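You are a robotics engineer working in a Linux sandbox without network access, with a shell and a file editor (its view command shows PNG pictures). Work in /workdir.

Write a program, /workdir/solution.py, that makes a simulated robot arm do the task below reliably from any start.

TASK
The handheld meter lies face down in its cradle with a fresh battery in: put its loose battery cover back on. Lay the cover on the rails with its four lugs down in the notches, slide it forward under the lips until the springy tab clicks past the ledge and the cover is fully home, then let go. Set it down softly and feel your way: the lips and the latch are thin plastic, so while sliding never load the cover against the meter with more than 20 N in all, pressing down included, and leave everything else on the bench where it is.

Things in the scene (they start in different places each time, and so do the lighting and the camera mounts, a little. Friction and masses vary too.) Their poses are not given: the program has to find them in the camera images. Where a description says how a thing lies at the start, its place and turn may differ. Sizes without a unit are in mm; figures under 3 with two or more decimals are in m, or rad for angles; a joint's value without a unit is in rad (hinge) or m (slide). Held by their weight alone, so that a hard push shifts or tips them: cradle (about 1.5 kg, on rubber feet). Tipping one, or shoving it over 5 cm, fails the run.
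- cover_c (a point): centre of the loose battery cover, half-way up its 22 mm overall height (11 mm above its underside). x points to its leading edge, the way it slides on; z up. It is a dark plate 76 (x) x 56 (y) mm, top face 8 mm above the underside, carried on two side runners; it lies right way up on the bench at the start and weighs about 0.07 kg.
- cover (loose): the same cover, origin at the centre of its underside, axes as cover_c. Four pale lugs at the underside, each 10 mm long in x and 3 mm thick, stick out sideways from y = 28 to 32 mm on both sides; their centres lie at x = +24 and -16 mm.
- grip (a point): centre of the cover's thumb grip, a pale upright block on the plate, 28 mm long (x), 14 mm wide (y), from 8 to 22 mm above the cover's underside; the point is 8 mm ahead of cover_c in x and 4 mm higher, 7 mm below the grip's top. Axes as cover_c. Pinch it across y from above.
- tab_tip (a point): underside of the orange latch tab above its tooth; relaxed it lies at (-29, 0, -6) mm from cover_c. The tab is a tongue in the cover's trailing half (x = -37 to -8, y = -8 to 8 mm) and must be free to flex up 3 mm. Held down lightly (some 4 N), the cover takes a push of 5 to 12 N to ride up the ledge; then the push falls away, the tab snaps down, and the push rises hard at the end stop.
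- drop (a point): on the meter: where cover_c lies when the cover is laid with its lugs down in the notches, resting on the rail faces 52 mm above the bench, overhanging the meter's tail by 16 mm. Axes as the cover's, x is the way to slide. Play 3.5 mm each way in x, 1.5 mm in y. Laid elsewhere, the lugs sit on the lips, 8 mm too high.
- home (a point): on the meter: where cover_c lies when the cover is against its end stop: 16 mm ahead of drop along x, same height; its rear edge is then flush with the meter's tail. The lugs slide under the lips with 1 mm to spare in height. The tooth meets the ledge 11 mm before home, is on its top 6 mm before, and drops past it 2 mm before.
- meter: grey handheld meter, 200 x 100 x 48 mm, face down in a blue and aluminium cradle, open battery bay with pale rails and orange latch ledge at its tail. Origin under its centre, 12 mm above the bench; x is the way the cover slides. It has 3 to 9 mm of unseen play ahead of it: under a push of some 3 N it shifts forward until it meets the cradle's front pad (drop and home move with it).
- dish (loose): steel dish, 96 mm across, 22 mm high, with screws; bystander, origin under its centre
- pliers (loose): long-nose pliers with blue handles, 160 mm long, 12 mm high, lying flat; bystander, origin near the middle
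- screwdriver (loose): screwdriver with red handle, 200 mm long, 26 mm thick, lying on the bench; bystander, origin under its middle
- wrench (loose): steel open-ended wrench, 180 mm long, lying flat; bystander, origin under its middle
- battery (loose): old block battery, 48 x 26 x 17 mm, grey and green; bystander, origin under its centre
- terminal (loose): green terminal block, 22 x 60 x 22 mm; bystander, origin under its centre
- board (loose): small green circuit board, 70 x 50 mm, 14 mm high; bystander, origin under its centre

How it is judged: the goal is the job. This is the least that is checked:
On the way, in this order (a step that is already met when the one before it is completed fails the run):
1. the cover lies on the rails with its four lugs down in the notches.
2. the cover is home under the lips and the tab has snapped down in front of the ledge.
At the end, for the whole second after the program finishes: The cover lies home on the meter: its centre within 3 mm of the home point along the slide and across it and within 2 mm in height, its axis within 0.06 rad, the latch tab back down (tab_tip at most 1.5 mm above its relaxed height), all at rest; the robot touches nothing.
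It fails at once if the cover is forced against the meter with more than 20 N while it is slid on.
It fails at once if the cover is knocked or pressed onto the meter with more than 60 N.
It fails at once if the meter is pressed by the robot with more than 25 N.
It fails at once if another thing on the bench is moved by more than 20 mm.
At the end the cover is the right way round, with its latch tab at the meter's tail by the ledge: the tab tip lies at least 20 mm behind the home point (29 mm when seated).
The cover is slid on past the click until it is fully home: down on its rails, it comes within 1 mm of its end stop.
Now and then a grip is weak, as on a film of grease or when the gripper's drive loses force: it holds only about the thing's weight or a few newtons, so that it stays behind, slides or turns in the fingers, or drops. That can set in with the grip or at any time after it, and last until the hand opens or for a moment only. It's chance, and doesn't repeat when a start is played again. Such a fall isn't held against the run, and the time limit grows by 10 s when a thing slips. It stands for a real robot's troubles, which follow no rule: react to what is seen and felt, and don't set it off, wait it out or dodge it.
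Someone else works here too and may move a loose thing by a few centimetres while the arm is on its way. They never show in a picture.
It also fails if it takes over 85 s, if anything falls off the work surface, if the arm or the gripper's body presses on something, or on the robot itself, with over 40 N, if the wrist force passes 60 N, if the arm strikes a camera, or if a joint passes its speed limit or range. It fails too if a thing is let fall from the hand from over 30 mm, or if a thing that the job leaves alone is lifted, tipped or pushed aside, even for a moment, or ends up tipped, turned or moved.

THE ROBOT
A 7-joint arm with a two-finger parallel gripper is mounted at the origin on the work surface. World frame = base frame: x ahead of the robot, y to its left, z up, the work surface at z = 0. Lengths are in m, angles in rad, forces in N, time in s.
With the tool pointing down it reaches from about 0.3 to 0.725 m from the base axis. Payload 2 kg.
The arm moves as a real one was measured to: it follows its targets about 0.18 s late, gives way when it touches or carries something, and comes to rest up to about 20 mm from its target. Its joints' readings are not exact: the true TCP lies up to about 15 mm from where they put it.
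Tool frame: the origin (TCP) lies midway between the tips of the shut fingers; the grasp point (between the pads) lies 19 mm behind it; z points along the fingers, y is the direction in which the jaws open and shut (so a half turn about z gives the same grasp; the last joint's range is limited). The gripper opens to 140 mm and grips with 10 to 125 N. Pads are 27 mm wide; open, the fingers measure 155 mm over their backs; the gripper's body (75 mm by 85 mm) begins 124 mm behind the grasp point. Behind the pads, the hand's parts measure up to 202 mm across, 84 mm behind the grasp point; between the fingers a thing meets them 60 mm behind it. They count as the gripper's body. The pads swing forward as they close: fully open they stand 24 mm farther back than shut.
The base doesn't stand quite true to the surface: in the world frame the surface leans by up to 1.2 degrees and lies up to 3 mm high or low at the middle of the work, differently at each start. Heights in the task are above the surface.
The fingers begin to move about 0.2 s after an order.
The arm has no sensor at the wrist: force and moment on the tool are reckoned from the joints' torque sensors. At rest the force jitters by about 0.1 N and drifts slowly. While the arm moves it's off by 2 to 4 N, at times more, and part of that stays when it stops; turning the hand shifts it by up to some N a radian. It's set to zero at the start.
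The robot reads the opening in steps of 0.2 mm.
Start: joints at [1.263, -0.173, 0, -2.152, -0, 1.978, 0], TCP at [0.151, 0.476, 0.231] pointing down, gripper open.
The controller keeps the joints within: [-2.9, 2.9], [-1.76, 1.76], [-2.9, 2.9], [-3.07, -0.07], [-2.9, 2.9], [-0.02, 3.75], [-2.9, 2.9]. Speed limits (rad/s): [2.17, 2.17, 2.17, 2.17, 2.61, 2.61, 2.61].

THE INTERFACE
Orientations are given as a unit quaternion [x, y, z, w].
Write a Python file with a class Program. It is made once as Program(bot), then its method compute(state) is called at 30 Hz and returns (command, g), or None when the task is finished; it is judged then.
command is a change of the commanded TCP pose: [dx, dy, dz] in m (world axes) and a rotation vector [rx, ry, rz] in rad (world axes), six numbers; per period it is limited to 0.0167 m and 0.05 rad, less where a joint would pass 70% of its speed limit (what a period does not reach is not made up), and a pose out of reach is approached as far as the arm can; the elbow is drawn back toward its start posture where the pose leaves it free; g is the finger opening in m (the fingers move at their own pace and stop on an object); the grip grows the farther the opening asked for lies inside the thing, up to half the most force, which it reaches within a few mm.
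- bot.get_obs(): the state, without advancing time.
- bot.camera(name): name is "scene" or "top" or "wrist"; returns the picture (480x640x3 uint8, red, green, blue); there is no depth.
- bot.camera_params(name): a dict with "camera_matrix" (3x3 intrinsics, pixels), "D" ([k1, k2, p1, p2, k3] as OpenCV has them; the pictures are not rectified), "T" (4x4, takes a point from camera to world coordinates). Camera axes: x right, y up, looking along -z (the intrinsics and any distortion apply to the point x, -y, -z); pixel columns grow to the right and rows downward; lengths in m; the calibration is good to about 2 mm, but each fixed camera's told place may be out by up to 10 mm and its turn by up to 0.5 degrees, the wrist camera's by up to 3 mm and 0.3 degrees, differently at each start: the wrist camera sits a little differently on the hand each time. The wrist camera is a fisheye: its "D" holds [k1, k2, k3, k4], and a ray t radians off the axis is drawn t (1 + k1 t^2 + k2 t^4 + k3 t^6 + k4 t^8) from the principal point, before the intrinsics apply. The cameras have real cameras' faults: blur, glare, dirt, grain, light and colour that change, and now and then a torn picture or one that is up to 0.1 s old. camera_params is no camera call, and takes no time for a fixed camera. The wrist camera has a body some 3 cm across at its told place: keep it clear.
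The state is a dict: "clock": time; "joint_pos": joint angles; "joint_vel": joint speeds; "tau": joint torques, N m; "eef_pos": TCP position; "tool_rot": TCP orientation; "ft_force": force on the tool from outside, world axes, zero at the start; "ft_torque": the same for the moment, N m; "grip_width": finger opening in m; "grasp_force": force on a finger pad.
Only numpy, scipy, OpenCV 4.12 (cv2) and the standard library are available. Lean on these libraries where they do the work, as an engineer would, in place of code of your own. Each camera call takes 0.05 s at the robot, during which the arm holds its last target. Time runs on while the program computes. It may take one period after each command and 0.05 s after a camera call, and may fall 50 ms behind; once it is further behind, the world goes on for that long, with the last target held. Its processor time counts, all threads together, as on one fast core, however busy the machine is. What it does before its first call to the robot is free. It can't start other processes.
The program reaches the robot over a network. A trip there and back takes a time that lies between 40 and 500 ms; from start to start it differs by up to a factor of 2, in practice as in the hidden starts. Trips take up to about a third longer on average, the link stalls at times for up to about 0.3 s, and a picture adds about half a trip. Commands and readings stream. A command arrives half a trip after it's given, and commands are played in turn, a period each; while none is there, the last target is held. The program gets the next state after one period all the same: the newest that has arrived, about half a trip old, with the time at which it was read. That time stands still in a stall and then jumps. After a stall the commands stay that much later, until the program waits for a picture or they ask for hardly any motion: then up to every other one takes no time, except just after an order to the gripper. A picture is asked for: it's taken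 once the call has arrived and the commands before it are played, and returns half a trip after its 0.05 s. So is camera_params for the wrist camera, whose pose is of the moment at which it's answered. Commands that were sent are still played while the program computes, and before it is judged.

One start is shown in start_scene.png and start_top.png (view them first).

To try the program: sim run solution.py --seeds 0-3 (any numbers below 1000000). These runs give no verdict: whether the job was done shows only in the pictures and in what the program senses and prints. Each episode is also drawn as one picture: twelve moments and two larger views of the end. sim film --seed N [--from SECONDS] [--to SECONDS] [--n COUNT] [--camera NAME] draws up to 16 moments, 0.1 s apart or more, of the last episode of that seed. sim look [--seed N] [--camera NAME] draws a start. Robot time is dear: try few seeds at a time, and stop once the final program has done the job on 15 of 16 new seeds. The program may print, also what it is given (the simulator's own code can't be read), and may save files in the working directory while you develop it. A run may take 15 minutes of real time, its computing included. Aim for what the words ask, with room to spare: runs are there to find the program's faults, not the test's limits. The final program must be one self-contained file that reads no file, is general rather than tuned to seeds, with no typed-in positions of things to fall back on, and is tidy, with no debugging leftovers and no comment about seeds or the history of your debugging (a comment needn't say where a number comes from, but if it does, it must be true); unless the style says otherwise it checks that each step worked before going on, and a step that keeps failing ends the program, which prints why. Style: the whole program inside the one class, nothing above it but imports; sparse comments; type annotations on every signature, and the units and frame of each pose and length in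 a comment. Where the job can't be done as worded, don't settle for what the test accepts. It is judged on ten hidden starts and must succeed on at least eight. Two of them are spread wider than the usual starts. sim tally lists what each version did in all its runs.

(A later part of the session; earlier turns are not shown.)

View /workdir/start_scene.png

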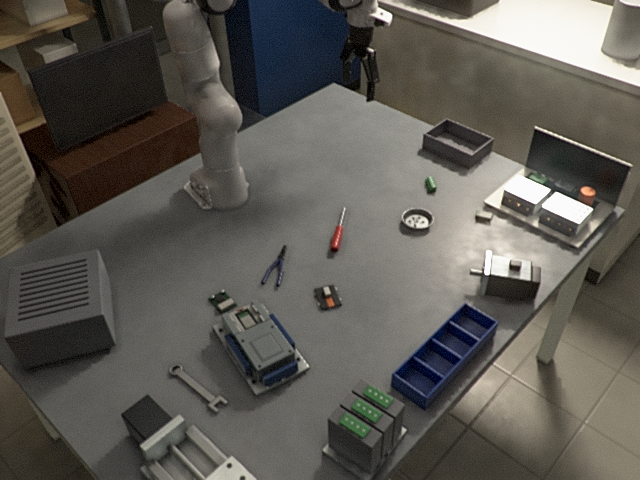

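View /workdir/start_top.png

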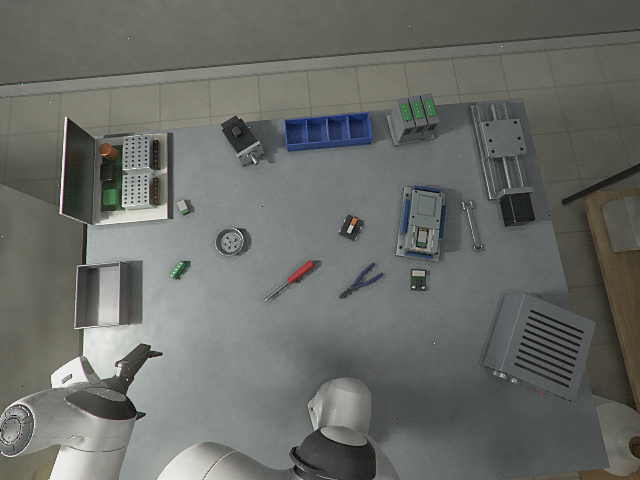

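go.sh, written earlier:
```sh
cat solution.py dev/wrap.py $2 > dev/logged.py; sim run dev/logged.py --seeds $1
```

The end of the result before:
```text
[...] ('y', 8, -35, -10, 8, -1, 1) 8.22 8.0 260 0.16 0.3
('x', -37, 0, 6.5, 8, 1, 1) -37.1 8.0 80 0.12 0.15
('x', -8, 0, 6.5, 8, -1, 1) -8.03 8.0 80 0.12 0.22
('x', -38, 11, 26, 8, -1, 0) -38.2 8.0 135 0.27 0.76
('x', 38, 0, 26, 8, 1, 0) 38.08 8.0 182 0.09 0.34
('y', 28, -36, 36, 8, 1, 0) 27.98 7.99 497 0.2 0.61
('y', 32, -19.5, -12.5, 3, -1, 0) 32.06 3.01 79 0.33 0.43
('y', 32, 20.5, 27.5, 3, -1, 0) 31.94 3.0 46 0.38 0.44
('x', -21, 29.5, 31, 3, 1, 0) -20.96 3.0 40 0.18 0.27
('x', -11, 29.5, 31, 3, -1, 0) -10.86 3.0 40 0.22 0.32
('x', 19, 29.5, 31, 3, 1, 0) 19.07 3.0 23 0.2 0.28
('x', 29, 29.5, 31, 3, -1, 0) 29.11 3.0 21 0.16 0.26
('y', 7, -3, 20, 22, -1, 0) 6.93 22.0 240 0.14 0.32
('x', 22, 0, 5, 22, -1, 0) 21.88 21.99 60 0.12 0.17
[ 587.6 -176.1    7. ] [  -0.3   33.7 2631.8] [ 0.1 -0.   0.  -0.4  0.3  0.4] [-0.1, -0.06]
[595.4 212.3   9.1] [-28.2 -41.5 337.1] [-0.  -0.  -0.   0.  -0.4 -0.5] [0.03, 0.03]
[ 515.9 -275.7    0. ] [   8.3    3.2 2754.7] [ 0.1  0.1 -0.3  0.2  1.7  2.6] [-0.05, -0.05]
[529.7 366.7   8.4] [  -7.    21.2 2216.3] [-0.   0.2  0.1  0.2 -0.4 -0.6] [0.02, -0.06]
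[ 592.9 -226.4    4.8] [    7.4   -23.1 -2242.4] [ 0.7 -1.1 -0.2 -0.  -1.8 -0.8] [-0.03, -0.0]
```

```bash
cd /workdir; for k in 2681_77 2735_1; do python3 dev/show.py $k f | grep -E "fit meter" | head -9| cut -c1-150; echo; done; python3 - <<'E'
import sys; sys.path.insert(0,'dev')
from ov import *
o=[]
for k,ids in [('2681_77',(8,10,11)),('2735_1',(9,11,12))]:
    d=pickle.load(open(f'data/r_{k}.pkl','rb'))
    o.append(np.hstack([tile(d,i,True) for i in ids]))
save('pics/t.png',np.vstack(o))
E
```

View /workdir/pics/t.png

```text
4.6 v0 fit meter q=0.89 [583.1   3.1  57.1] [   1.6  -49.4 -303.4] hand [-56.5  -8.8 -77.2] [ -8.8 -48.7 -28.4] survey_meter<run
6.1 v1 fit meter q=0.83 [582.5   4.9  58.1] [   8.3  -42.9 -296.9] hand [-70.3 -34.7 -27.1] [ 1.9 -4.7 -7.6] see_meter<survey_meter
7.5 v2 fit meter q=0.89 [583.1   2.6  57.4] [  18.1  -41.9 -302.5] hand [-74.7  27.6 -31.2] [ 4.  -3.9 -3.1] see_meter<survey_meter
20.4 v8 fit meter q=0.58 [583.1   3.7  60.3] [   9.4  -44.7 -303. ] hand [  3.7  -2.8 -34.7] [ -5.3  -6.8 -33.4] see_meter<lay
21.8 v10 fit meter q=0.71 [579.6   4.6  61. ] [   9.1  -44.7 -297.1] hand [  3.1   0.1 -33.5] [-4.1  2.3  6.9] see_meter<lay
27.6 v11 fit meter q=0.70 [583.    4.   60.1] [   9.4  -44.4 -299.7] hand [ 10.2   1.1 -10.5] [-0.7  3.4 -2.7] see_both<lay
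29.9 v12 fit meter q=0.85 [583.1   4.   59.6] [   9.6  -44.3 -302.5] hand [  9.7   0.9 -11.3] [-1.2  5.4 -5.6] see_both<slide
30.5 v13 fit meter q=0.85 [583.9   3.5  59.3] [   9.8  -44.2 -304.1] hand [  9.6   0.9 -11.7] [-1.1  6.  -6.5] see_both<slide
31.1 v14 fit meter q=0.81 [583.8   3.7  59.2] [   9.9  -44.2 -304.3] hand [  6.2   1.3 -11.6] [-1.3  8.1 -4.8] see_both<slide

4.7 v0 fit meter q=0.86 [552.7  73.6  57.3] [ -13.4  -43.1 -305.6] hand [-43.4   1.1 -77.5] [-22.4 -38.8 -32.2] survey_meter<run
6.2 v1 fit meter q=0.83 [552.   74.3  58. ] [ -11.8  -38.5 -298.4] hand [-70.4 -35.7 -28.2] [-4.6 -3.5 -6.8] see_meter<survey_meter
7.7 v2 fit meter q=0.86 [552.6  72.7  57.8] [  -9.3  -35.5 -305.3] hand [-74.2  28.1 -31.6] [-2.8 -3.2 -3.5] see_meter<survey_meter
22.6 v9 fit meter q=0.54 [552.8  73.6  60.7] [ -11.5  -39.  -304.7] hand [  7.2  -6.3 -34.4] [-14.4  -5.6 -28.6] see_meter<lay
24.1 v11 fit meter q=0.71 [549.1  74.8  61.4] [ -11.6  -39.  -300.4] hand [  2.5   1.  -30.7] [-1.5 -2.6  9.8] see_meter<lay
28.3 v12 fit meter q=0.57 [551.   74.4  61. ] [ -11.1  -39.1 -310.1] hand [  8.7   0.6 -10.7] [ -0.4   1.2 -10.8] see_both<lay
29.1 v13 fit meter q=0.70 [551.   74.3  60.8] [ -10.8  -39.1 -316. ] hand [  8.5   0.3 -11.2] [ -0.8   1.8 -17. ] see_both<slide
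29.7 v14 fit meter q=0.76 [551.3  73.7  60.8] [ -10.5  -39.2 -320.8] hand [  8.6   0.2 -11.3] [ -1.1   1.7 -20.7] see_both<slide
30.4 v15 fit meter q=0.60 [552.7  73.7  60.7] [ -10.5  -39.1 -316.7] hand [  7.3   1.1 -11.4] [ -1.2   3.1 -14.3] see_both<slide
```

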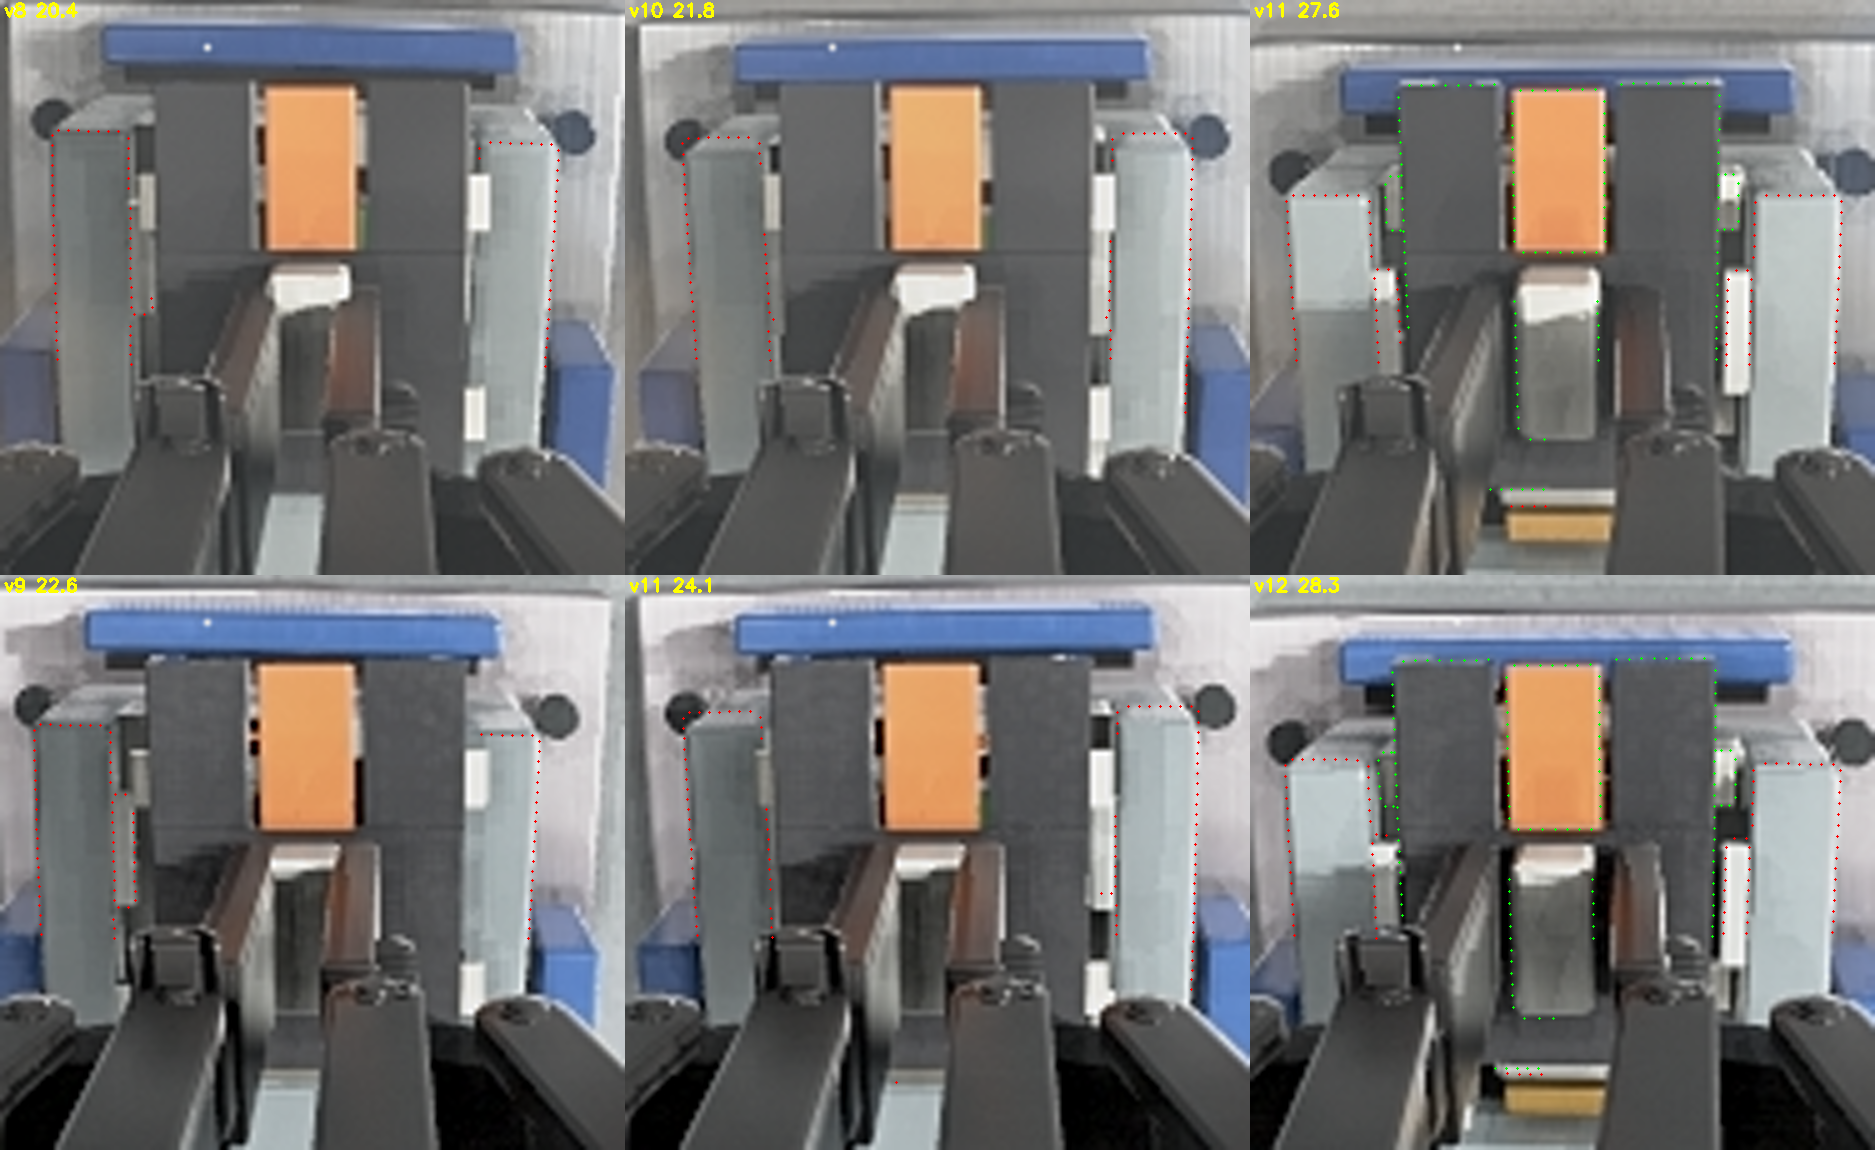

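```bash
cd /workdir; python3 - <<'E'
import pickle
s=open('solution.py').read()
def rep(a,b):
    global s
    assert s.count(a)==1,(s.count(a),a); s=s.replace(a,b)
def block(a,b,new):
    global s
    i=s.index(a);j=s.index(b,i);s=s[:i]+new+s[j:]
r=lambda v:('%g'%(round(v,1)+0))
rows=[f"('{a}', {r(c)}, {b}, {e}, {r(z)}, {sg}, {ch})" for a,c,b,e,z,sg,ch in pickle.load(open('data/ba_meter.pkl','rb'))]
block("    METER_EDGES = (","    COVER_EDGES","    METER_EDGES = (\n"+",\n".join("        "+", ".join(rows[i:i+3]) for i in range(0,len(rows),3))+")\n")
rep("('y', 8, -35","('y', 8.2, -35")
rep("max(2, int((last - first) / 2) + 1)","max(5, int((last - first) / 2) + 1)")
rep("cv2.merge([0.4 * (red + green + blue) / 3, red - blue])","cv2.merge([0.4 * (red + green + blue) / 3, red - blue, green - (red + blue) / 2])")
rep("Brightness and warmth of colour, both free of the light's strength.","Brightness, warmth and greenness, as logarithms so that the light's strength drops out.")
rep("for k in range(2))","for k in range(3))")
block("    def run(self)","    def overview",'''    def run(self) -> Steps:
        self.meter, self.cover = self.overview('meter'), self.overview('cover')
        yield from self.survey_meter()
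        seen = seated = False
        for _ in range(self.TRIES):
            if not (seen and self.in_bay()):
                yield from self.find_cover()
            if seated and self.in_bay() and self.on_meter()[0] > -.0025:
                print('The cover is home.')
                return
            if self.in_bay():
                ready = yield from self.pinch()
            else:
                ready = (yield from self.pick()) and (yield from self.lay())
            seen = seated = False
            if ready:
                seated = yield from self.slide()
                yield from self.let_go()
                seen = self.see_both(self.cover)
        yield from self.set_fingers(self.OPEN)
        yield from self.rise(.03)
        raise RuntimeError(f'the cover is still not home after {self.TRIES} tries')

''')
rep("    PUSH_LIMIT = 15.0  # N\n","    PUSH_LIMIT = 15.0  # N\n    TRIES = 8\n")
rep("    LIKENESS =","    KNOWN = 1e-5  # spread of what a fit is to leave as it is\n    GOOD_FIT = 0.35  # least quality of an edge fit\n    LIKENESS =")
s=s.replace("quality > 0.5","quality > self.GOOD_FIT").replace("cover_quality) > 0.5","cover_quality) > self.GOOD_FIT")
rep("self.meter, turns = found, [found[:3, :3]]","self.meter, poses = found, [found]")
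rep('''            turns.append(self.meter[:3, :3])
        self.meter[:3, :3] = Rotation.from_matrix(turns).mean().as_matrix()
''','''            poses.append(self.meter)
        poses = np.array(poses)
        self.meter = self.pose(poses[1:, :3, 3].mean(0), Rotation.from_matrix(poses[:, :3, :3]).mean().as_rotvec())
''')
rep("self.travel(self.over(self.cover, self.GRASP[:3, 3] + (0, 0, .023)))","self.travel(self.over(self.cover, self.grasp + (0, 0, .023)))")
rep("if not (self.see_cover() or self.spot_cover(.08)):","if not ((self.see_both(aimed) if self.in_bay() else self.see_cover()) or self.spot_cover(.08)):")
rep("self.over(self.cover, self.GRASP[:3, 3] + (0, 0, .008))","self.over(self.cover, self.grasp + (0, 0, .008))")
rep("self.touch_down(.019)","self.touch_down(.024)")
rep("    GRASP = np.array([[1, 0, 0, .009], [0, -1, 0, 0], [0, 0, -1, .008], [0, 0, 0, 1]])  # hand in cover frame\n","")
rep("        self.held = np.linalg.inv(self.GRASP)  # cover in the hand frame\n","        self.grasp = np.array([.009, 0, .008])  # m, the TCP in the cover frame when pinching\n        self.held = np.eye(4)  # the cover's pose in the hand frame\n")
block("        self.held = np.linalg.inv(self.GRASP)\n","        print('The grip does not hold",'''        self.held = np.linalg.inv(self.pose(self.grasp, (np.pi, 0, 0)))
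        if not self.see_held((.004, .004, .001, .001, .001, .001)):
            print('The cover is not seen in the fingers.')
            return False
        self.grasp[1] = self.held[1, 3]  # the pads centre the grip, so this is the camera's own error
        rest, taken = self.goal, self.held
        yield from self.rise(.016)
        yield from self.wait(0.25)
        if self.firm() and self.see_held((.002, self.KNOWN, .001, .001, .005, .001)) and self.unmoved(taken):
            yield from self.rise_to(self.meter[2, 3] + .04)
            if self.firm():
                return True
''')
block("            for height, speed, patience in","            yield from self.touch_down(.022)",'''            for height, speed, patience in ((.016, .025, 1.0), (.013, .015, 2.5)):
                if not self.holding():
                    return self.lost()
                if not self.see_held((.002, self.KNOWN, .0002, self.KNOWN, .002, self.KNOWN)):
                    print('The cover has turned in the fingers.')
                # The cover hides most of the edges that tell x and heading: those stay as surveyed.
                if not self.see_meter((self.KNOWN, .001, .001, self.KNOWN, self.KNOWN, self.KNOWN), 3):
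                    print('The meter is hard to make out: going by the survey.')
                yield from self.glide(self.placing(height), speed)
                yield from self.settle(.0005, .006, patience)
''')
rep("self.touch_down(.022)","self.touch_down(.024)")
block("    def slide(self)","    def holding",'''    def slide(self) -> Steps:
        """Pushes the cover home in short steps, with a look and a feel after each."""
        ahead, across, up = self.meter[:3, :3].T
        self.take_hold()
        gap, push, down, unseen = -self.on_meter()[0], 0.0, self.HOLD_DOWN, 0
        for _ in range(30):
            aside = np.clip((self.placing(0.0)[:3, 3] - self.goal[:3, 3]) @ across, -.0005, .0005)
            stride = 0.0 if unseen or (gap < .0015 and push > 9) else .0035 if push < 9 else .002
            for _ in range(12):
                felt = self.state['ft_force'] - self.tare
                down = np.clip(down + (self.HOLD_DOWN - felt @ up) / self.RATE, 0, 7)
                if -felt @ ahead < self.PUSH_LIMIT + 1 and self.firm():
                    self.goal = self.shifted(self.goal, np.r_[(stride * ahead + aside * across) / 12, 0, 0, 0])
                yield self.servo(down=down, ahead=ahead)
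            unseen = 0 if self.see_both(self.hand() @ self.held) else unseen + 1
            slip = (self.hand() @ self.held - self.cover)[:3, 3] @ ahead
            if unseen > 1 or (not unseen and slip > .003):
                print('The cover is not following the fingers.')
                return False
            if not self.firm():
                print('The grip has gone weak.')
                yield from self.ease_off()
                yield from self.set_fingers(self.LOOSE)
                if not (yield from self.shut()):
                    return False
                self.take_hold()
                gap, push = -self.on_meter()[0], 0.0
            elif not unseen:
                push = self.push(ahead)
                moved, gap = gap + self.on_meter()[0], -self.on_meter()[0]
                if moved < .0005 and (gap < .0015 and push > 6.5 or gap < .0025 and push > 13):
                    return True
                if push > (8 if gap > .0118 else self.PUSH_LIMIT):
                    print(f'The cover sticks {gap * 1e3:.1f} mm before home.')
                    self.meter = self.meter @ self.pose(turn=(self.rock, 0, 0))
                    self.rock = -np.sign(self.rock) * (abs(self.rock) + .012)
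                    return False
        return False

    def take_hold(self) -> None:
        """Notes how the hand and the pinched cover stand before a push."""
        self.goal = self.hand()
        self.past.extend([self.goal] * self.LAG)
        self.see_both(self.cover)
        self.held = np.linalg.inv(self.hand()) @ self.cover

    def ease_off(self) -> Steps:
        """Takes the push off the cover."""
        ahead = self.meter[:3, 0]
        back = min((self.hand()[:3, 3] - self.goal[:3, 3]) @ ahead + .002, 0)
        for period in range(15 + self.LAG):
            if period < 15:
                self.goal = self.shifted(self.goal, np.r_[back / 15 * ahead, 0, 0, 0])
            yield self.servo(down=1.0, ahead=ahead)

    def let_go(self) -> Steps:
        yield from self.ease_off()
        yield from self.set_fingers(self.OPEN)
        yield from self.rise(.028)
        yield from self.come_to_rest()

''')
rep('''        for _ in range(3):
            yield from self.set_fingers(self.PINCH)
''','''        for _ in range(3):
            for self.opening in np.linspace(.018, .009, 12):  # slowly: a snap would knock the cover aside
                yield np.zeros(6)
            yield from self.set_fingers(self.PINCH)
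''')
rep("Shuts the fingers on the grip, afresh if the pads feel too little force.","Shuts the fingers on the grip, and again if the pads feel too little force.")
rep("if period > 17 and","if period > 14 and")
rep('''            if load > 7 or (stopped and load > 1.5):''','''            behind = heights[-1] - self.goal[:3, 3] @ up
            if load > 7 or (stopped and (load > 1.5 or behind > .008)):''')
rep("np.r_[up * (heights[-1] - self.goal[:3, 3] @ up), 0, 0, 0]","np.r_[up * behind, 0, 0, 0]")
block("        boxes = (((-14","    def see_meter",'''        boxes = (((-14, half, back - 60), (14, half + 8, back + 1)),  # pad, links, body: hand frame, mm
                 ((-15, half + 1, back - 75), (15, half + 15, back - 60)),
                 ((-10, half + 15, back - 80), (10, half + 40, back - 60)),
                 ((-15, half * .45 + 3, -125), (17, half * .7 + 45, back - 78)),
                 ((-8, 0, -200), (40, 65, -140)))
        return dict(self.lens, image=image, T=hand @ self.mount, hand=hand, screens=[(hand, boxes)],
                    smooth=cv2.GaussianBlur(image * np.float32(100 / np.median(image[150:280:4, 200:440:4])),
                                            (0, 0), 0.6))

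''')
block("    def see_held(","    def spot_cover",'''    def see_held(self, spread: Sequence[float]) -> bool:
        for widen in (1, 1, 4):
            view = self.look()
            found, quality = self.fit_along(view, 'cover', view['hand'] @ self.held, np.array(spread) * widen,
                                            (0, -.004, .004))
            if quality > self.GOOD_FIT:
                self.cover, self.held = found, np.linalg.inv(view['hand']) @ found
                return True
        return False

    def see_both(self, guess: np.ndarray) -> bool:
        """Measures the meter, and the cover on it near the guessed pose, in one picture."""
        guess = self.shifted(guess, np.r_[0, 0, 0, self.twist(self.meter, guess)[3:]])
        for slips in ((0, -.004, -.008), (0, .004, -.004, -.008, -.012, -.016, -.02)):
            view = self.look()
            cover, cover_quality = self.fit_along(view, 'cover', guess,
                                                  (.002, .002, .0003, self.KNOWN, self.KNOWN, .003), slips)
            view['screens'].append((cover, self.COVER_BOXES))
            meter, quality = self.fit_along(view, 'meter', self.meter,
                                            (.002, .001, self.KNOWN, self.KNOWN, self.KNOWN, .0005),
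                                            (0, .003, -.003, .006))
            if min(quality, cover_quality) > self.GOOD_FIT:
                self.meter, self.cover = meter, cover
                return True
        return False

''')
rep('''    def find_edges(''','''    def fit_along(self, view: dict, thing: str, guess: np.ndarray, spread: Sequence[float],
                  shifts: Sequence[float]) -> tuple[np.ndarray, float]:
        """The best of several fits, begun at these shifts (m) along the guess's x."""
        return self.best([self.fit(view, thing, guess @ self.pose((shift, 0, 0)), spread, 3) for shift in shifts])

    def find_edges(''')
rep("            step = np.zeros(6)\n","            trust, step = np.minimum(strength / 16, 1), np.zeros(6)\n")
rep("weight = 4 * np.minimum(strength / 12, 1) /","weight = 4 * trust /")
rep("met = (strength > 0) & (np.abs(offset - slope @ step) < 0.7)","met = np.sqrt(trust) * (np.abs(offset - slope @ step) < 0.7)")
open('solution.py','w').write(s)
E
cat > dev/replay.py <<'E'
from common import *
import sys,time; sys.path.insert(0,'.')
from solution import Program as P
d0=pickle.load(open(sorted(glob.glob('data/p0*'))[0],'rb'))
class Bot:
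    s=d0['s']
    def get_obs(s): return s.s
    def camera(s,n): return s.im
    def camera_params(s,n): return d0[n+'_p']
np.set_printoptions(precision=1)
for k in sys.argv[1:]:
    d=pickle.load(open(f'data/r_{k}.pkl','rb'));bot=Bot();p=P(bot);F=[f for f in d['fits'] if f['kind']=='fit']
    M=np.array([f['T'] for f in F[:3]]);p.meter=P.pose(M[1:,:3,3].mean(0),R.from_matrix(M[:,:3,:3]).mean().as_rotvec());M0=p.meter.copy();print(k)
    qs=[];o=P.fit_along
    def fa(*a): r=o(p,*a);qs.append(round(r[1],2));return r
    p.fit_along=fa;done=set()
    for f in F:
        v=d['views'][f['view']];bot.s,bot.im=v['state'],v['image'];qs.clear();t=time.time()
        if (f['view']) in done: continue
        done.add(f['view'])
        if f['by']=='see_meter<lay':
            p.opening=p.PINCH;ok=p.see_meter((1e-5,.001,.001,1e-5,1e-5,1e-5),3);print('  hover',ok,(np.linalg.inv(M0)@p.meter)[:3,3]*1e3)
        elif 'see_held' in f['by']: p.held=np.linalg.inv(v['hand'])@f['T']
        elif 'see_both' in f['by']:
            ok=p.see_both(f['guess']);print('  ',f['view'],ok,qs,'meter',(np.linalg.inv(M0)@p.meter)[:3,3]*1e3,'on',p.on_meter()*1e3,round(v['state']['grip_width']*1e3),round(time.time()-t,2))
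E
OMP_NUM_THREADS=1 python3 dev/replay.py 2774_108 2681_77 2609_10 2735_1 2699_-5; python3 dev/t6.py
```

```text
2774_108
  hover True [ 0.  -2.3  1.6]
  hover True [ 0.  -2.3  1.4]
   13 True [0.63, 0.91] meter [-0.6 -1.8  1.4] on [-14.4  -0.5   0.9] 21 0.13
   14 True [0.65, 0.92] meter [-0.5 -1.8  1.4] on [-14.1   0.4   0.9] 10 0.14
   15 True [0.59, 0.86] meter [ 0.2 -2.   1.4] on [-13.7   0.3   1.1] 10 0.11
   16 True [0.61, 0.88] meter [-0.1 -1.8  1.4] on [-11.8  -0.3   1.3] 10 0.13
   17 True [0.55, 0.88] meter [-0.  -1.7  1.4] on [-10.4  -0.3   1.9] 10 0.13
   18 True [0.49, 0.89] meter [-0.4 -1.7  1.4] on [-9.9 -0.2  1.9] 10 0.09
   19 True [0.55, 0.86] meter [ 1.  -1.8  1.4] on [-9.  -0.1  2.4] 10 0.08
   20 True [0.5, 0.9] meter [ 0.9 -1.8  1.4] on [-6.3 -0.1  2.5] 10 0.08
   21 True [0.49, 0.91] meter [ 1.5 -1.7  1.4] on [-6.1 -0.2  2.5] 10 0.13
   22 True [0.5, 0.9] meter [ 3.9 -1.7  1.4] on [-6.1 -0.1  2.5] 10 0.13
   23 True [0.48, 0.92] meter [ 6.7 -2.   1.4] on [-5.8 -0.2  2.6] 10 0.12
   24 True [0.71, 0.96] meter [ 3.9 -1.7  1.4] on [-0.8 -1.2  1.7] 10 0.11
   25 True [0.73, 0.96] meter [ 3.9 -1.7  1.4] on [-0.8 -1.2  1.8] 10 0.12
   26 True [0.72, 0.96] meter [ 4.  -1.6  1.4] on [-0.8 -1.2  1.9] 10 0.14
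   27 True [0.68, 0.94] meter [ 4.  -2.   1.4] on [-1.   1.5  1.8] 36 0.14
2681_77
  hover True [-0.  0.  1.]
  hover True [ 0.  -0.   1.3]
   11 True [0.73, 0.75] meter [0.2 0.2 1.3] on [-18.4  -0.3  -0.9] 21 0.12
   12 True [0.66, 0.79] meter [0.2 0.2 1.3] on [-17.9  -0.   -0.7] 10 0.12
   13 True [0.67, 0.79] meter [1.  0.  1.3] on [-17.8  -0.1  -0.3] 10 0.12
   14 True [0.62, 0.75] meter [1.2 0.2 1.3] on [-14.9  -0.4  -0.4] 10 0.12
   15 True [0.56, 0.75] meter [0.7 0.3 1.3] on [-11.5  -0.1  -0.5] 10 0.12
   16 True [0.53, 0.7] meter [0.8 0.2 1.3] on [-10.7  -0.1  -0.6] 10 0.12
   17 True [0.51, 0.78] meter [0.8 0.2 1.3] on [-9.2  0.  -0.5] 10 0.11
   18 True [0.49, 0.74] meter [1.6 0.2 1.3] on [-8.   0.  -0.5] 10 0.12
   19 True [0.51, 0.79] meter [4.9 0.2 1.3] on [-8.   0.1 -0.5] 10 0.12
   20 True [0.6, 0.77] meter [5.8 0.2 1.3] on [-5.3  0.1 -0.3] 10 0.12
   21 True [0.57, 0.85] meter [8.4 0.  1.3] on [-5.   0.1 -0.4] 10 0.11
   22 True [0.59, 0.77] meter [5.5 0.2 1.3] on [ 0.3 -1.  -1.2] 10 0.11
   23 True [0.54, 0.77] meter [5.5 0.2 1.3] on [ 0.4 -1.5 -1.1] 10 0.12
   24 True [0.76, 0.75] meter [4.8 0.1 1.3] on [ 0.9  1.1 -1.5] 36 0.13
2609_10
  hover True [ 0.  -0.3  1.5]
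  hover True [ 0.  -0.   1.6]
   11 True [0.66, 0.75] meter [-0.1  0.4  1.6] on [-14.1  -0.2   0.8] 21 0.13
   12 True [0.55, 0.71] meter [0.4 0.4 1.6] on [-14.3   0.3   1.2] 12 0.1
   13 True [0.53, 0.69] meter [0.8 0.4 1.6] on [-14.3   0.3   1.2] 12 0.1
   14 True [0.51, 0.69] meter [0.5 0.5 1.6] on [-11.7   0.3   1.2] 12 0.1
   15 True [0.54, 0.73] meter [0.8 0.5 1.6] on [-10.    0.5   1.1] 12 0.1
   16 True [0.52, 0.77] meter [0.6 0.4 1.6] on [-7.6  0.8  1.7] 12 0.1
   17 True [0.48, 0.76] meter [1.1 0.5 1.6] on [-6.8  0.8  1.7] 12 0.11
   18 True [0.49, 0.73] meter [1.6 0.5 1.6] on [-6.7  0.8  1.6] 12 0.1
   19 True [0.46, 0.74] meter [0.6 0.5 1.6] on [-6.6  0.8  1.6] 12 0.1
   20 True [0.63, 0.84] meter [0.2 0.1 1.6] on [-14.4   0.4   1.7] 36 0.13
   21 True [0.63, 0.87] meter [0.2 0.1 1.6] on [-14.3   0.5   1.8] 36 0.12
   26 True [0.45, 0.72] meter [0.3 2.  1.6] on [-12.4   0.6   0.1] 10 0.11
   27 True [0.58, 0.77] meter [0.6 2.1 1.6] on [-11.    1.1   0.2] 10 0.11
   28 True [0.58, 0.75] meter [0.7 2.1 1.6] on [-10.5   1.2   0.3] 10 0.11
   29 True [0.53, 0.86] meter [0.8 2.  1.6] on [-8.8  1.2  0.3] 10 0.13
   30 True [0.58, 0.79] meter [1.5 1.9 1.6] on [-7.4  1.1  0.4] 10 0.12
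   31 True [0.55, 0.82] meter [3.2 1.9 1.6] on [-6.4  1.1  0.6] 10 0.12
   32 True [0.56, 0.8] meter [6.6 1.7 1.6] on [-6.4  1.1  0.4] 10 0.12
   33 True [0.55, 0.8] meter [5.9 1.9 1.6] on [-0.6 -0.1 -0.4] 10 0.14
   34 True [0.54, 0.78] meter [5.9 1.9 1.6] on [-0.6 -0.3 -0.2] 10 0.12
   35 True [0.55, 0.79] meter [6.  1.9 1.6] on [-0.6 -0.3 -0.2] 10 0.13
   36 True [0.6, 0.87] meter [5.9 1.5 1.6] on [-0.3 -0.7  0.3] 36 0.14
2735_1
  hover True [0.  0.2 1.6]
  hover True [0.  0.3 2.3]
   12 True [0.68, 0.59] meter [-0.2  0.5  2.3] on [-18.7  -0.6   1.9] 21 0.13
   13 True [0.64, 0.59] meter [-0.2  0.4  2.3] on [-18.3  -0.2   1.7] 10 0.12
   14 True [0.65, 0.62] meter [0.1 0.1 2.3] on [-18.3  -0.2   1.8] 10 0.11
   15 True [0.67, 0.69] meter [0.8 0.3 2.3] on [-16.4  -0.9   1.8] 10 0.13
   16 True [0.44, 0.6] meter [0.7 0.8 2.3] on [-12.5  -0.2   1.8] 10 0.13
   17 True [0.5, 0.65] meter [0.6 0.7 2.3] on [-10.9   0.4   1.5] 10 0.14
   18 True [0.54, 0.65] meter [0.4 0.6 2.3] on [-9.4  0.6  1.5] 10 0.12
   19 True [0.51, 0.73] meter [2.  0.6 2.3] on [-9.   0.6  1.5] 10 0.13
   20 True [0.57, 0.72] meter [4.9 0.6 2.3] on [-8.   0.6  1.5] 10 0.13
   21 True [0.57, 0.72] meter [4.5 0.5 2.3] on [-5.8  0.5  2. ] 10 0.13
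   22 True [0.26, 0.63, 0.52, 0.63] meter [ 6.7 -0.8  2.3] on [-2.8  0.1  2.2] 10 0.31
   23 True [0.66, 0.65] meter [4.7 0.4 2.3] on [-0.4 -1.4  1. ] 10 0.14
   24 True [0.61, 0.65] meter [4.7 0.4 2.3] on [-0.4 -1.4  1. ] 10 0.14
   25 True [0.62, 0.71] meter [4.5 0.4 2.3] on [0.1 0.9 1.5] 36 0.14
2699_-5
  hover True [ 0.  -0.   1.7]
  hover True [0.  0.  0.7]
   11 True [0.66, 0.76] meter [-0.4  0.3  0.7] on [-14.1   0.1   0.5] 21 0.11
   12 True [0.64, 0.79] meter [-0.   0.4  0.7] on [-14.4   0.2   1.4] 10 0.11
   13 True [0.61, 0.88] meter [0.4 0.1 0.7] on [-14.    0.4   1.6] 36 0.12
   16 True [0.59, 0.73] meter [-0.1  0.8  0.7] on [-12.4   0.3   0.9] 13 0.09
   17 True [0.75, 0.92] meter [0.4 0.3 0.7] on [-12.2   0.9   1. ] 36 0.1
   20 True [0.52, 0.88] meter [0.1 1.8 0.7] on [-10.9   0.2   1.4] 10 0.11
   21 True [0.53, 0.86] meter [0.5 1.9 0.7] on [-11.    0.3   2.2] 10 0.11
   22 True [0.54, 0.74] meter [0.6 1.6 0.7] on [-10.6   0.5   2.3] 10 0.1
   23 True [0.49, 0.8] meter [1.  1.5 0.7] on [-9.3  0.1  2.3] 10 0.11
   24 True [0.47, 0.81] meter [2.9 1.7 0.7] on [-8.4 -0.1  2.3] 10 0.14
   25 True [0.42, 0.82] meter [4.  1.7 0.7] on [-6.4 -0.2  2.4] 10 0.12
   26 True [0.36, 0.78] meter [3.6 1.7 0.7] on [-5.8 -0.1  2.4] 10 0.13
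   27 True [0.55, 0.77] meter [5.6 0.9 0.7] on [-2.1 -0.6  2.9] 10 0.13
   28 True [0.65, 0.81] meter [3.7 1.7 0.7] on [-0.5 -1.5  1.7] 10 0.13
   29 True [0.63, 0.81] meter [3.8 1.7 0.7] on [-0.5 -1.5  1.7] 10 0.11
   30 True [0.66, 0.92] meter [3.6 1.4 0.7] on [-0.4 -1.3  1.2] 36 0.1
bay [0.51, 0.47, 0.47]
0 [(0.58, array([0.377, 0.163])), (0.63, array([0.383, 0.191]))]
1 [(0.55, array([0.382, 0.169])), (0.62, array([0.388, 0.195]))]
3 [(0.89, array([ 0.59 , -0.224])), (0.77, array([ 0.59 , -0.222]))]
4 [(0.91, array([ 0.593, -0.225])), (0.7, array([ 0.603, -0.217]))]
27 [(0.78, array([0.466, 0.314])), (0.86, array([0.456, 0.316]))]
```

```bash
cd /workdir; python3 - <<'E'
s=open('solution.py').read()
def rep(a,b):
    global s
    assert s.count(a)==1,(s.count(a),a); s=s.replace(a,b)
rep("    GOOD_FIT = 0.35  # least quality of an edge fit\n","    GOOD_FIT, FAIR_FIT = 0.5, 0.33  # least quality of an edge fit: in the open, and behind the fingers\n")
rep("if min(quality, cover_quality) > self.GOOD_FIT:","if min(quality, cover_quality) > self.FAIR_FIT:")
rep('''(0, -.004, .004))
            if quality > self.GOOD_FIT:''','''(0, -.004, .004))
            if quality > self.FAIR_FIT:''')
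rep('''            if quality > self.GOOD_FIT:
                self.meter = found''','''            if quality > (self.FAIR_FIT if self.opening == self.PINCH else self.GOOD_FIT):
                self.meter = found''')
rep('''            aside = np.clip((self.placing(0.0)[:3, 3] - self.goal[:3, 3]) @ across, -.0005, .0005)
''','''            line = self.placing(0.0) if gap > .004 else self.hand()  # once latched it finds its own line
            aside = np.clip((line - self.goal)[:3, 3] @ across, -.001, .001)
''')
open('solution.py','w').write(s)
s=open('dev/wrap.py').read()
i=s.index("    def fit(");j=s.index("    def push")
s=s[:i]+'''    def rec(s,v,thing,guess,r):
        s.fits.append(dict(kind='fit',thing=thing,T=r[0].copy(),q=r[1],view=len(s.views)-1,t=s.state['clock'],guess=guess.copy(),screens=list(v['screens']),by=sys._getframe(2).f_code.co_name+'<'+sys._getframe(3).f_code.co_name))
    inner=False
    def fit(s,v,thing,guess,spread,reach):
        r=super().fit(v,thing,guess,spread,reach)
        if not s.inner: s.rec(v,thing,guess,r)
        return r
    def fit_along(s,v,thing,guess,*a):
        s.inner=True; r=super().fit_along(v,thing,guess,*a); s.inner=False; s.rec(v,thing,guess,r); return r
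    def touch_down(s,depth):
        r=yield from super().touch_down(depth)
        if s.opening==s.PINCH: print('   landed',r,np.round((np.linalg.inv(s.meter)@s.hand()@s.held)[:3,3]*1e3,1),'tilt',np.round(s.twist(s.meter,np.eye(4))[3:5]*1e3))
        return r
    def see_both(s,g):
        r=super().see_both(g)
        if s.opening!=s.PINCH: print('   seen',r,np.round(s.on_meter()*1e3,1),f"q={s.fits[-2]['q']:.2f},{s.fits[-1]['q']:.2f}")
        return r
    def push(s,a):
        p=super().push(a); print(f"{s.on_meter()[0]*1e3:.1f}@{p:.1f}",end=' '); return p
'''
open('dev/wrap.py','w').write(s)
E
bash dev/go.sh 6-11
```

```text
seed 6: ran (39.71 s, 0.54 s of it while the program computed)
  peaks (forces smoothed over 0.04 s; joint_speed as a share of its limit): {'wrist_N': 6.99, 'joint_speed': 0.33}
  printed:
    [0.1] survey_meter/travel
    [8.6] find_cover/travel
    [10.9] pick/pinch/travel
    [19.5] lay
       landed True [-13.9  -0.7   1.6] tilt [ -8. -33.]
       seen True [-14.9  -1.3   0.8] q=0.61,0.60
    [29.6] slide
    -14.6@1.0 -11.1@2.5 -9.7@3.9 -8.4@4.8 -8.3@4.5 -6.9@4.8 -5.4@4.8 -0.1@5.9 -0.1@7.5 [35.4] let_go/ease_off
       seen True [0.4 1.4 0.7] q=0.74,0.67
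    The cover is home.
    [38.1] 
    LOG 3120_-92
seed 7: ran (44.91 s, 0.68 s of it while the program computed)
  peaks (forces smoothed over 0.04 s; joint_speed as a share of its limit): {'wrist_N': 8.0, 'joint_speed': 0.34}
  printed:
    [0.1] survey_meter/travel
    [8.3] find_cover/travel
    [12.6] pick/pinch/travel
    [22.1] lay
       landed True [-14.4  -1.1   1.3] tilt [ -2. -50.]
       seen True [-14.5  -1.1   0.1] q=0.69,0.67
    [33.8] slide
    -14.0@1.3 -11.2@2.4 -10.2@3.7 -7.9@3.7 -5.8@3.7 -5.9@4.1 -5.8@4.6 -2.0@4.6 -0.2@5.9 -0.2@7.3 [40.4] let_go/ease_off
       seen True [-0.1  1.2  0.5] q=0.71,0.87
    The cover is home.
    [43.1] 
    LOG 2421_-214
seed 8: ran (38.61 s, 0.49 s of it while the program computed)
  peaks (forces smoothed over 0.04 s; joint_speed as a share of its limit): {'wrist_N': 6.53, 'joint_speed': 0.26}; upsets: ['cover was moved 16 mm at 8.4 s']
  printed:
    [0.1] survey_meter/travel
    [7.3] find_cover/travel
    [9.8] pick/pinch/travel
    [19.1] lay
       landed True [-14.6  -0.2  -1. ] tilt [ -7. -35.]
       seen True [-15.   -1.   -1.7] q=0.67,0.65
    [28.2] slide
    -14.5@1.4 -11.6@2.4 -9.9@3.3 -8.7@3.7 -5.5@4.2 -5.4@4.2 -5.5@4.7 -5.3@6.3 -5.1@5.4 0.3@6.1 0.3@7.2 [34.6] let_go/ease_off
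       seen True [ 0.4  0.4 -2.1] q=0.71,0.72
    The cover is home.
    [37.0] 
    LOG 2998_167
seed 9: ran (42.82 s, 0.7 s of it while the program computed)
  peaks (forces smoothed over 0.04 s; joint_speed as a share of its limit): {'wrist_N': 7.51, 'joint_speed': 0.4}; upsets: ['cover was moved 22 mm at 8.5 s']
  printed:
    [0.1] survey_meter/travel
    [6.6] find_cover/travel
    [10.7] pick/pinch/travel
    [18.4] lay
       landed True [-14.2   0.2   0.1] tilt [ -4. -20.]
       seen True [-14.4   0.1  -0.5] q=0.60,0.83
    [30.8] slide
    -13.9@1.5 -11.3@2.2 -10.3@3.0 -8.6@3.7 -8.2@3.9 -6.2@3.0 -6.2@4.4 -5.4@5.9 -0.1@5.3 -0.1@6.5 -0.1@8.1 [38.3] let_go/ease_off
       seen True [-0.3 -1.2 -0.9] q=0.58,0.89
    The cover is home.
    [41.0] 
    LOG 2887_184
seed 10: ran (40.31 s, 0.49 s of it while the program computed)
  peaks (forces smoothed over 0.04 s; joint_speed as a share of its limit): {'wrist_N': 7.06, 'joint_speed': 0.31}
  printed:
    [0.0] survey_meter/travel
    [8.3] find_cover/travel
    [11.7] pick/pinch/travel
    [20.4] lay
       landed True [-14.7  -0.6   1.4] tilt [-15. -29.]
       seen True [-14.5  -0.8   0.2] q=0.64,0.75
    [30.6] slide
    -14.1@1.2 -11.0@2.1 -10.0@4.3 -9.4@5.3 -8.3@3.8 -6.1@4.5 -5.6@4.3 -0.0@6.0 -0.0@7.6 [36.1] let_go/ease_off
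       seen True [0.5 0.4 0.4] q=0.76,0.77
    The cover is home.
    [38.7] 
    LOG 3132_-132
seed 11: ran (35.07 s, 0.4 s of it while the program computed)
  peaks (forces smoothed over 0.04 s; joint_speed as a share of its limit): {'wrist_N': 6.51, 'joint_speed': 0.27}
  printed:
    [0.0] survey_meter/travel
    [7.3] find_cover/travel
    [9.8] pick/pinch/travel
    [16.6] lay
       landed True [-13.9   0.8   0.3] tilt [ -9. -54.]
       seen True [-14.6   0.6  -0.2] q=0.64,0.73
    [25.3] slide
    -14.2@1.3 -11.1@2.7 -10.7@3.5 -8.5@4.3 -8.2@4.9 -7.4@4.9 -6.0@5.2 -5.5@5.5 -0.1@5.4 -0.2@6.9 [31.0] let_go/ease_off
       seen True [ 0.3 -0.7 -0.8] q=0.70,0.69
    The cover is home.
    [33.5] 
    LOG 2549_79
seed 6 drawn, picture: /workdir/pics/film_14_6.png
seed 7 drawn, picture: /workdir/pics/film_14_7.png
seed 8 drawn, picture: /workdir/pics/film_14_8.png
seed 9 drawn, picture: /workdir/pics/film_14_9.png
seed 10 drawn, picture: /workdir/pics/film_14_10.png
seed 11 drawn, picture: /workdir/pics/film_14_11.png
6 run
```

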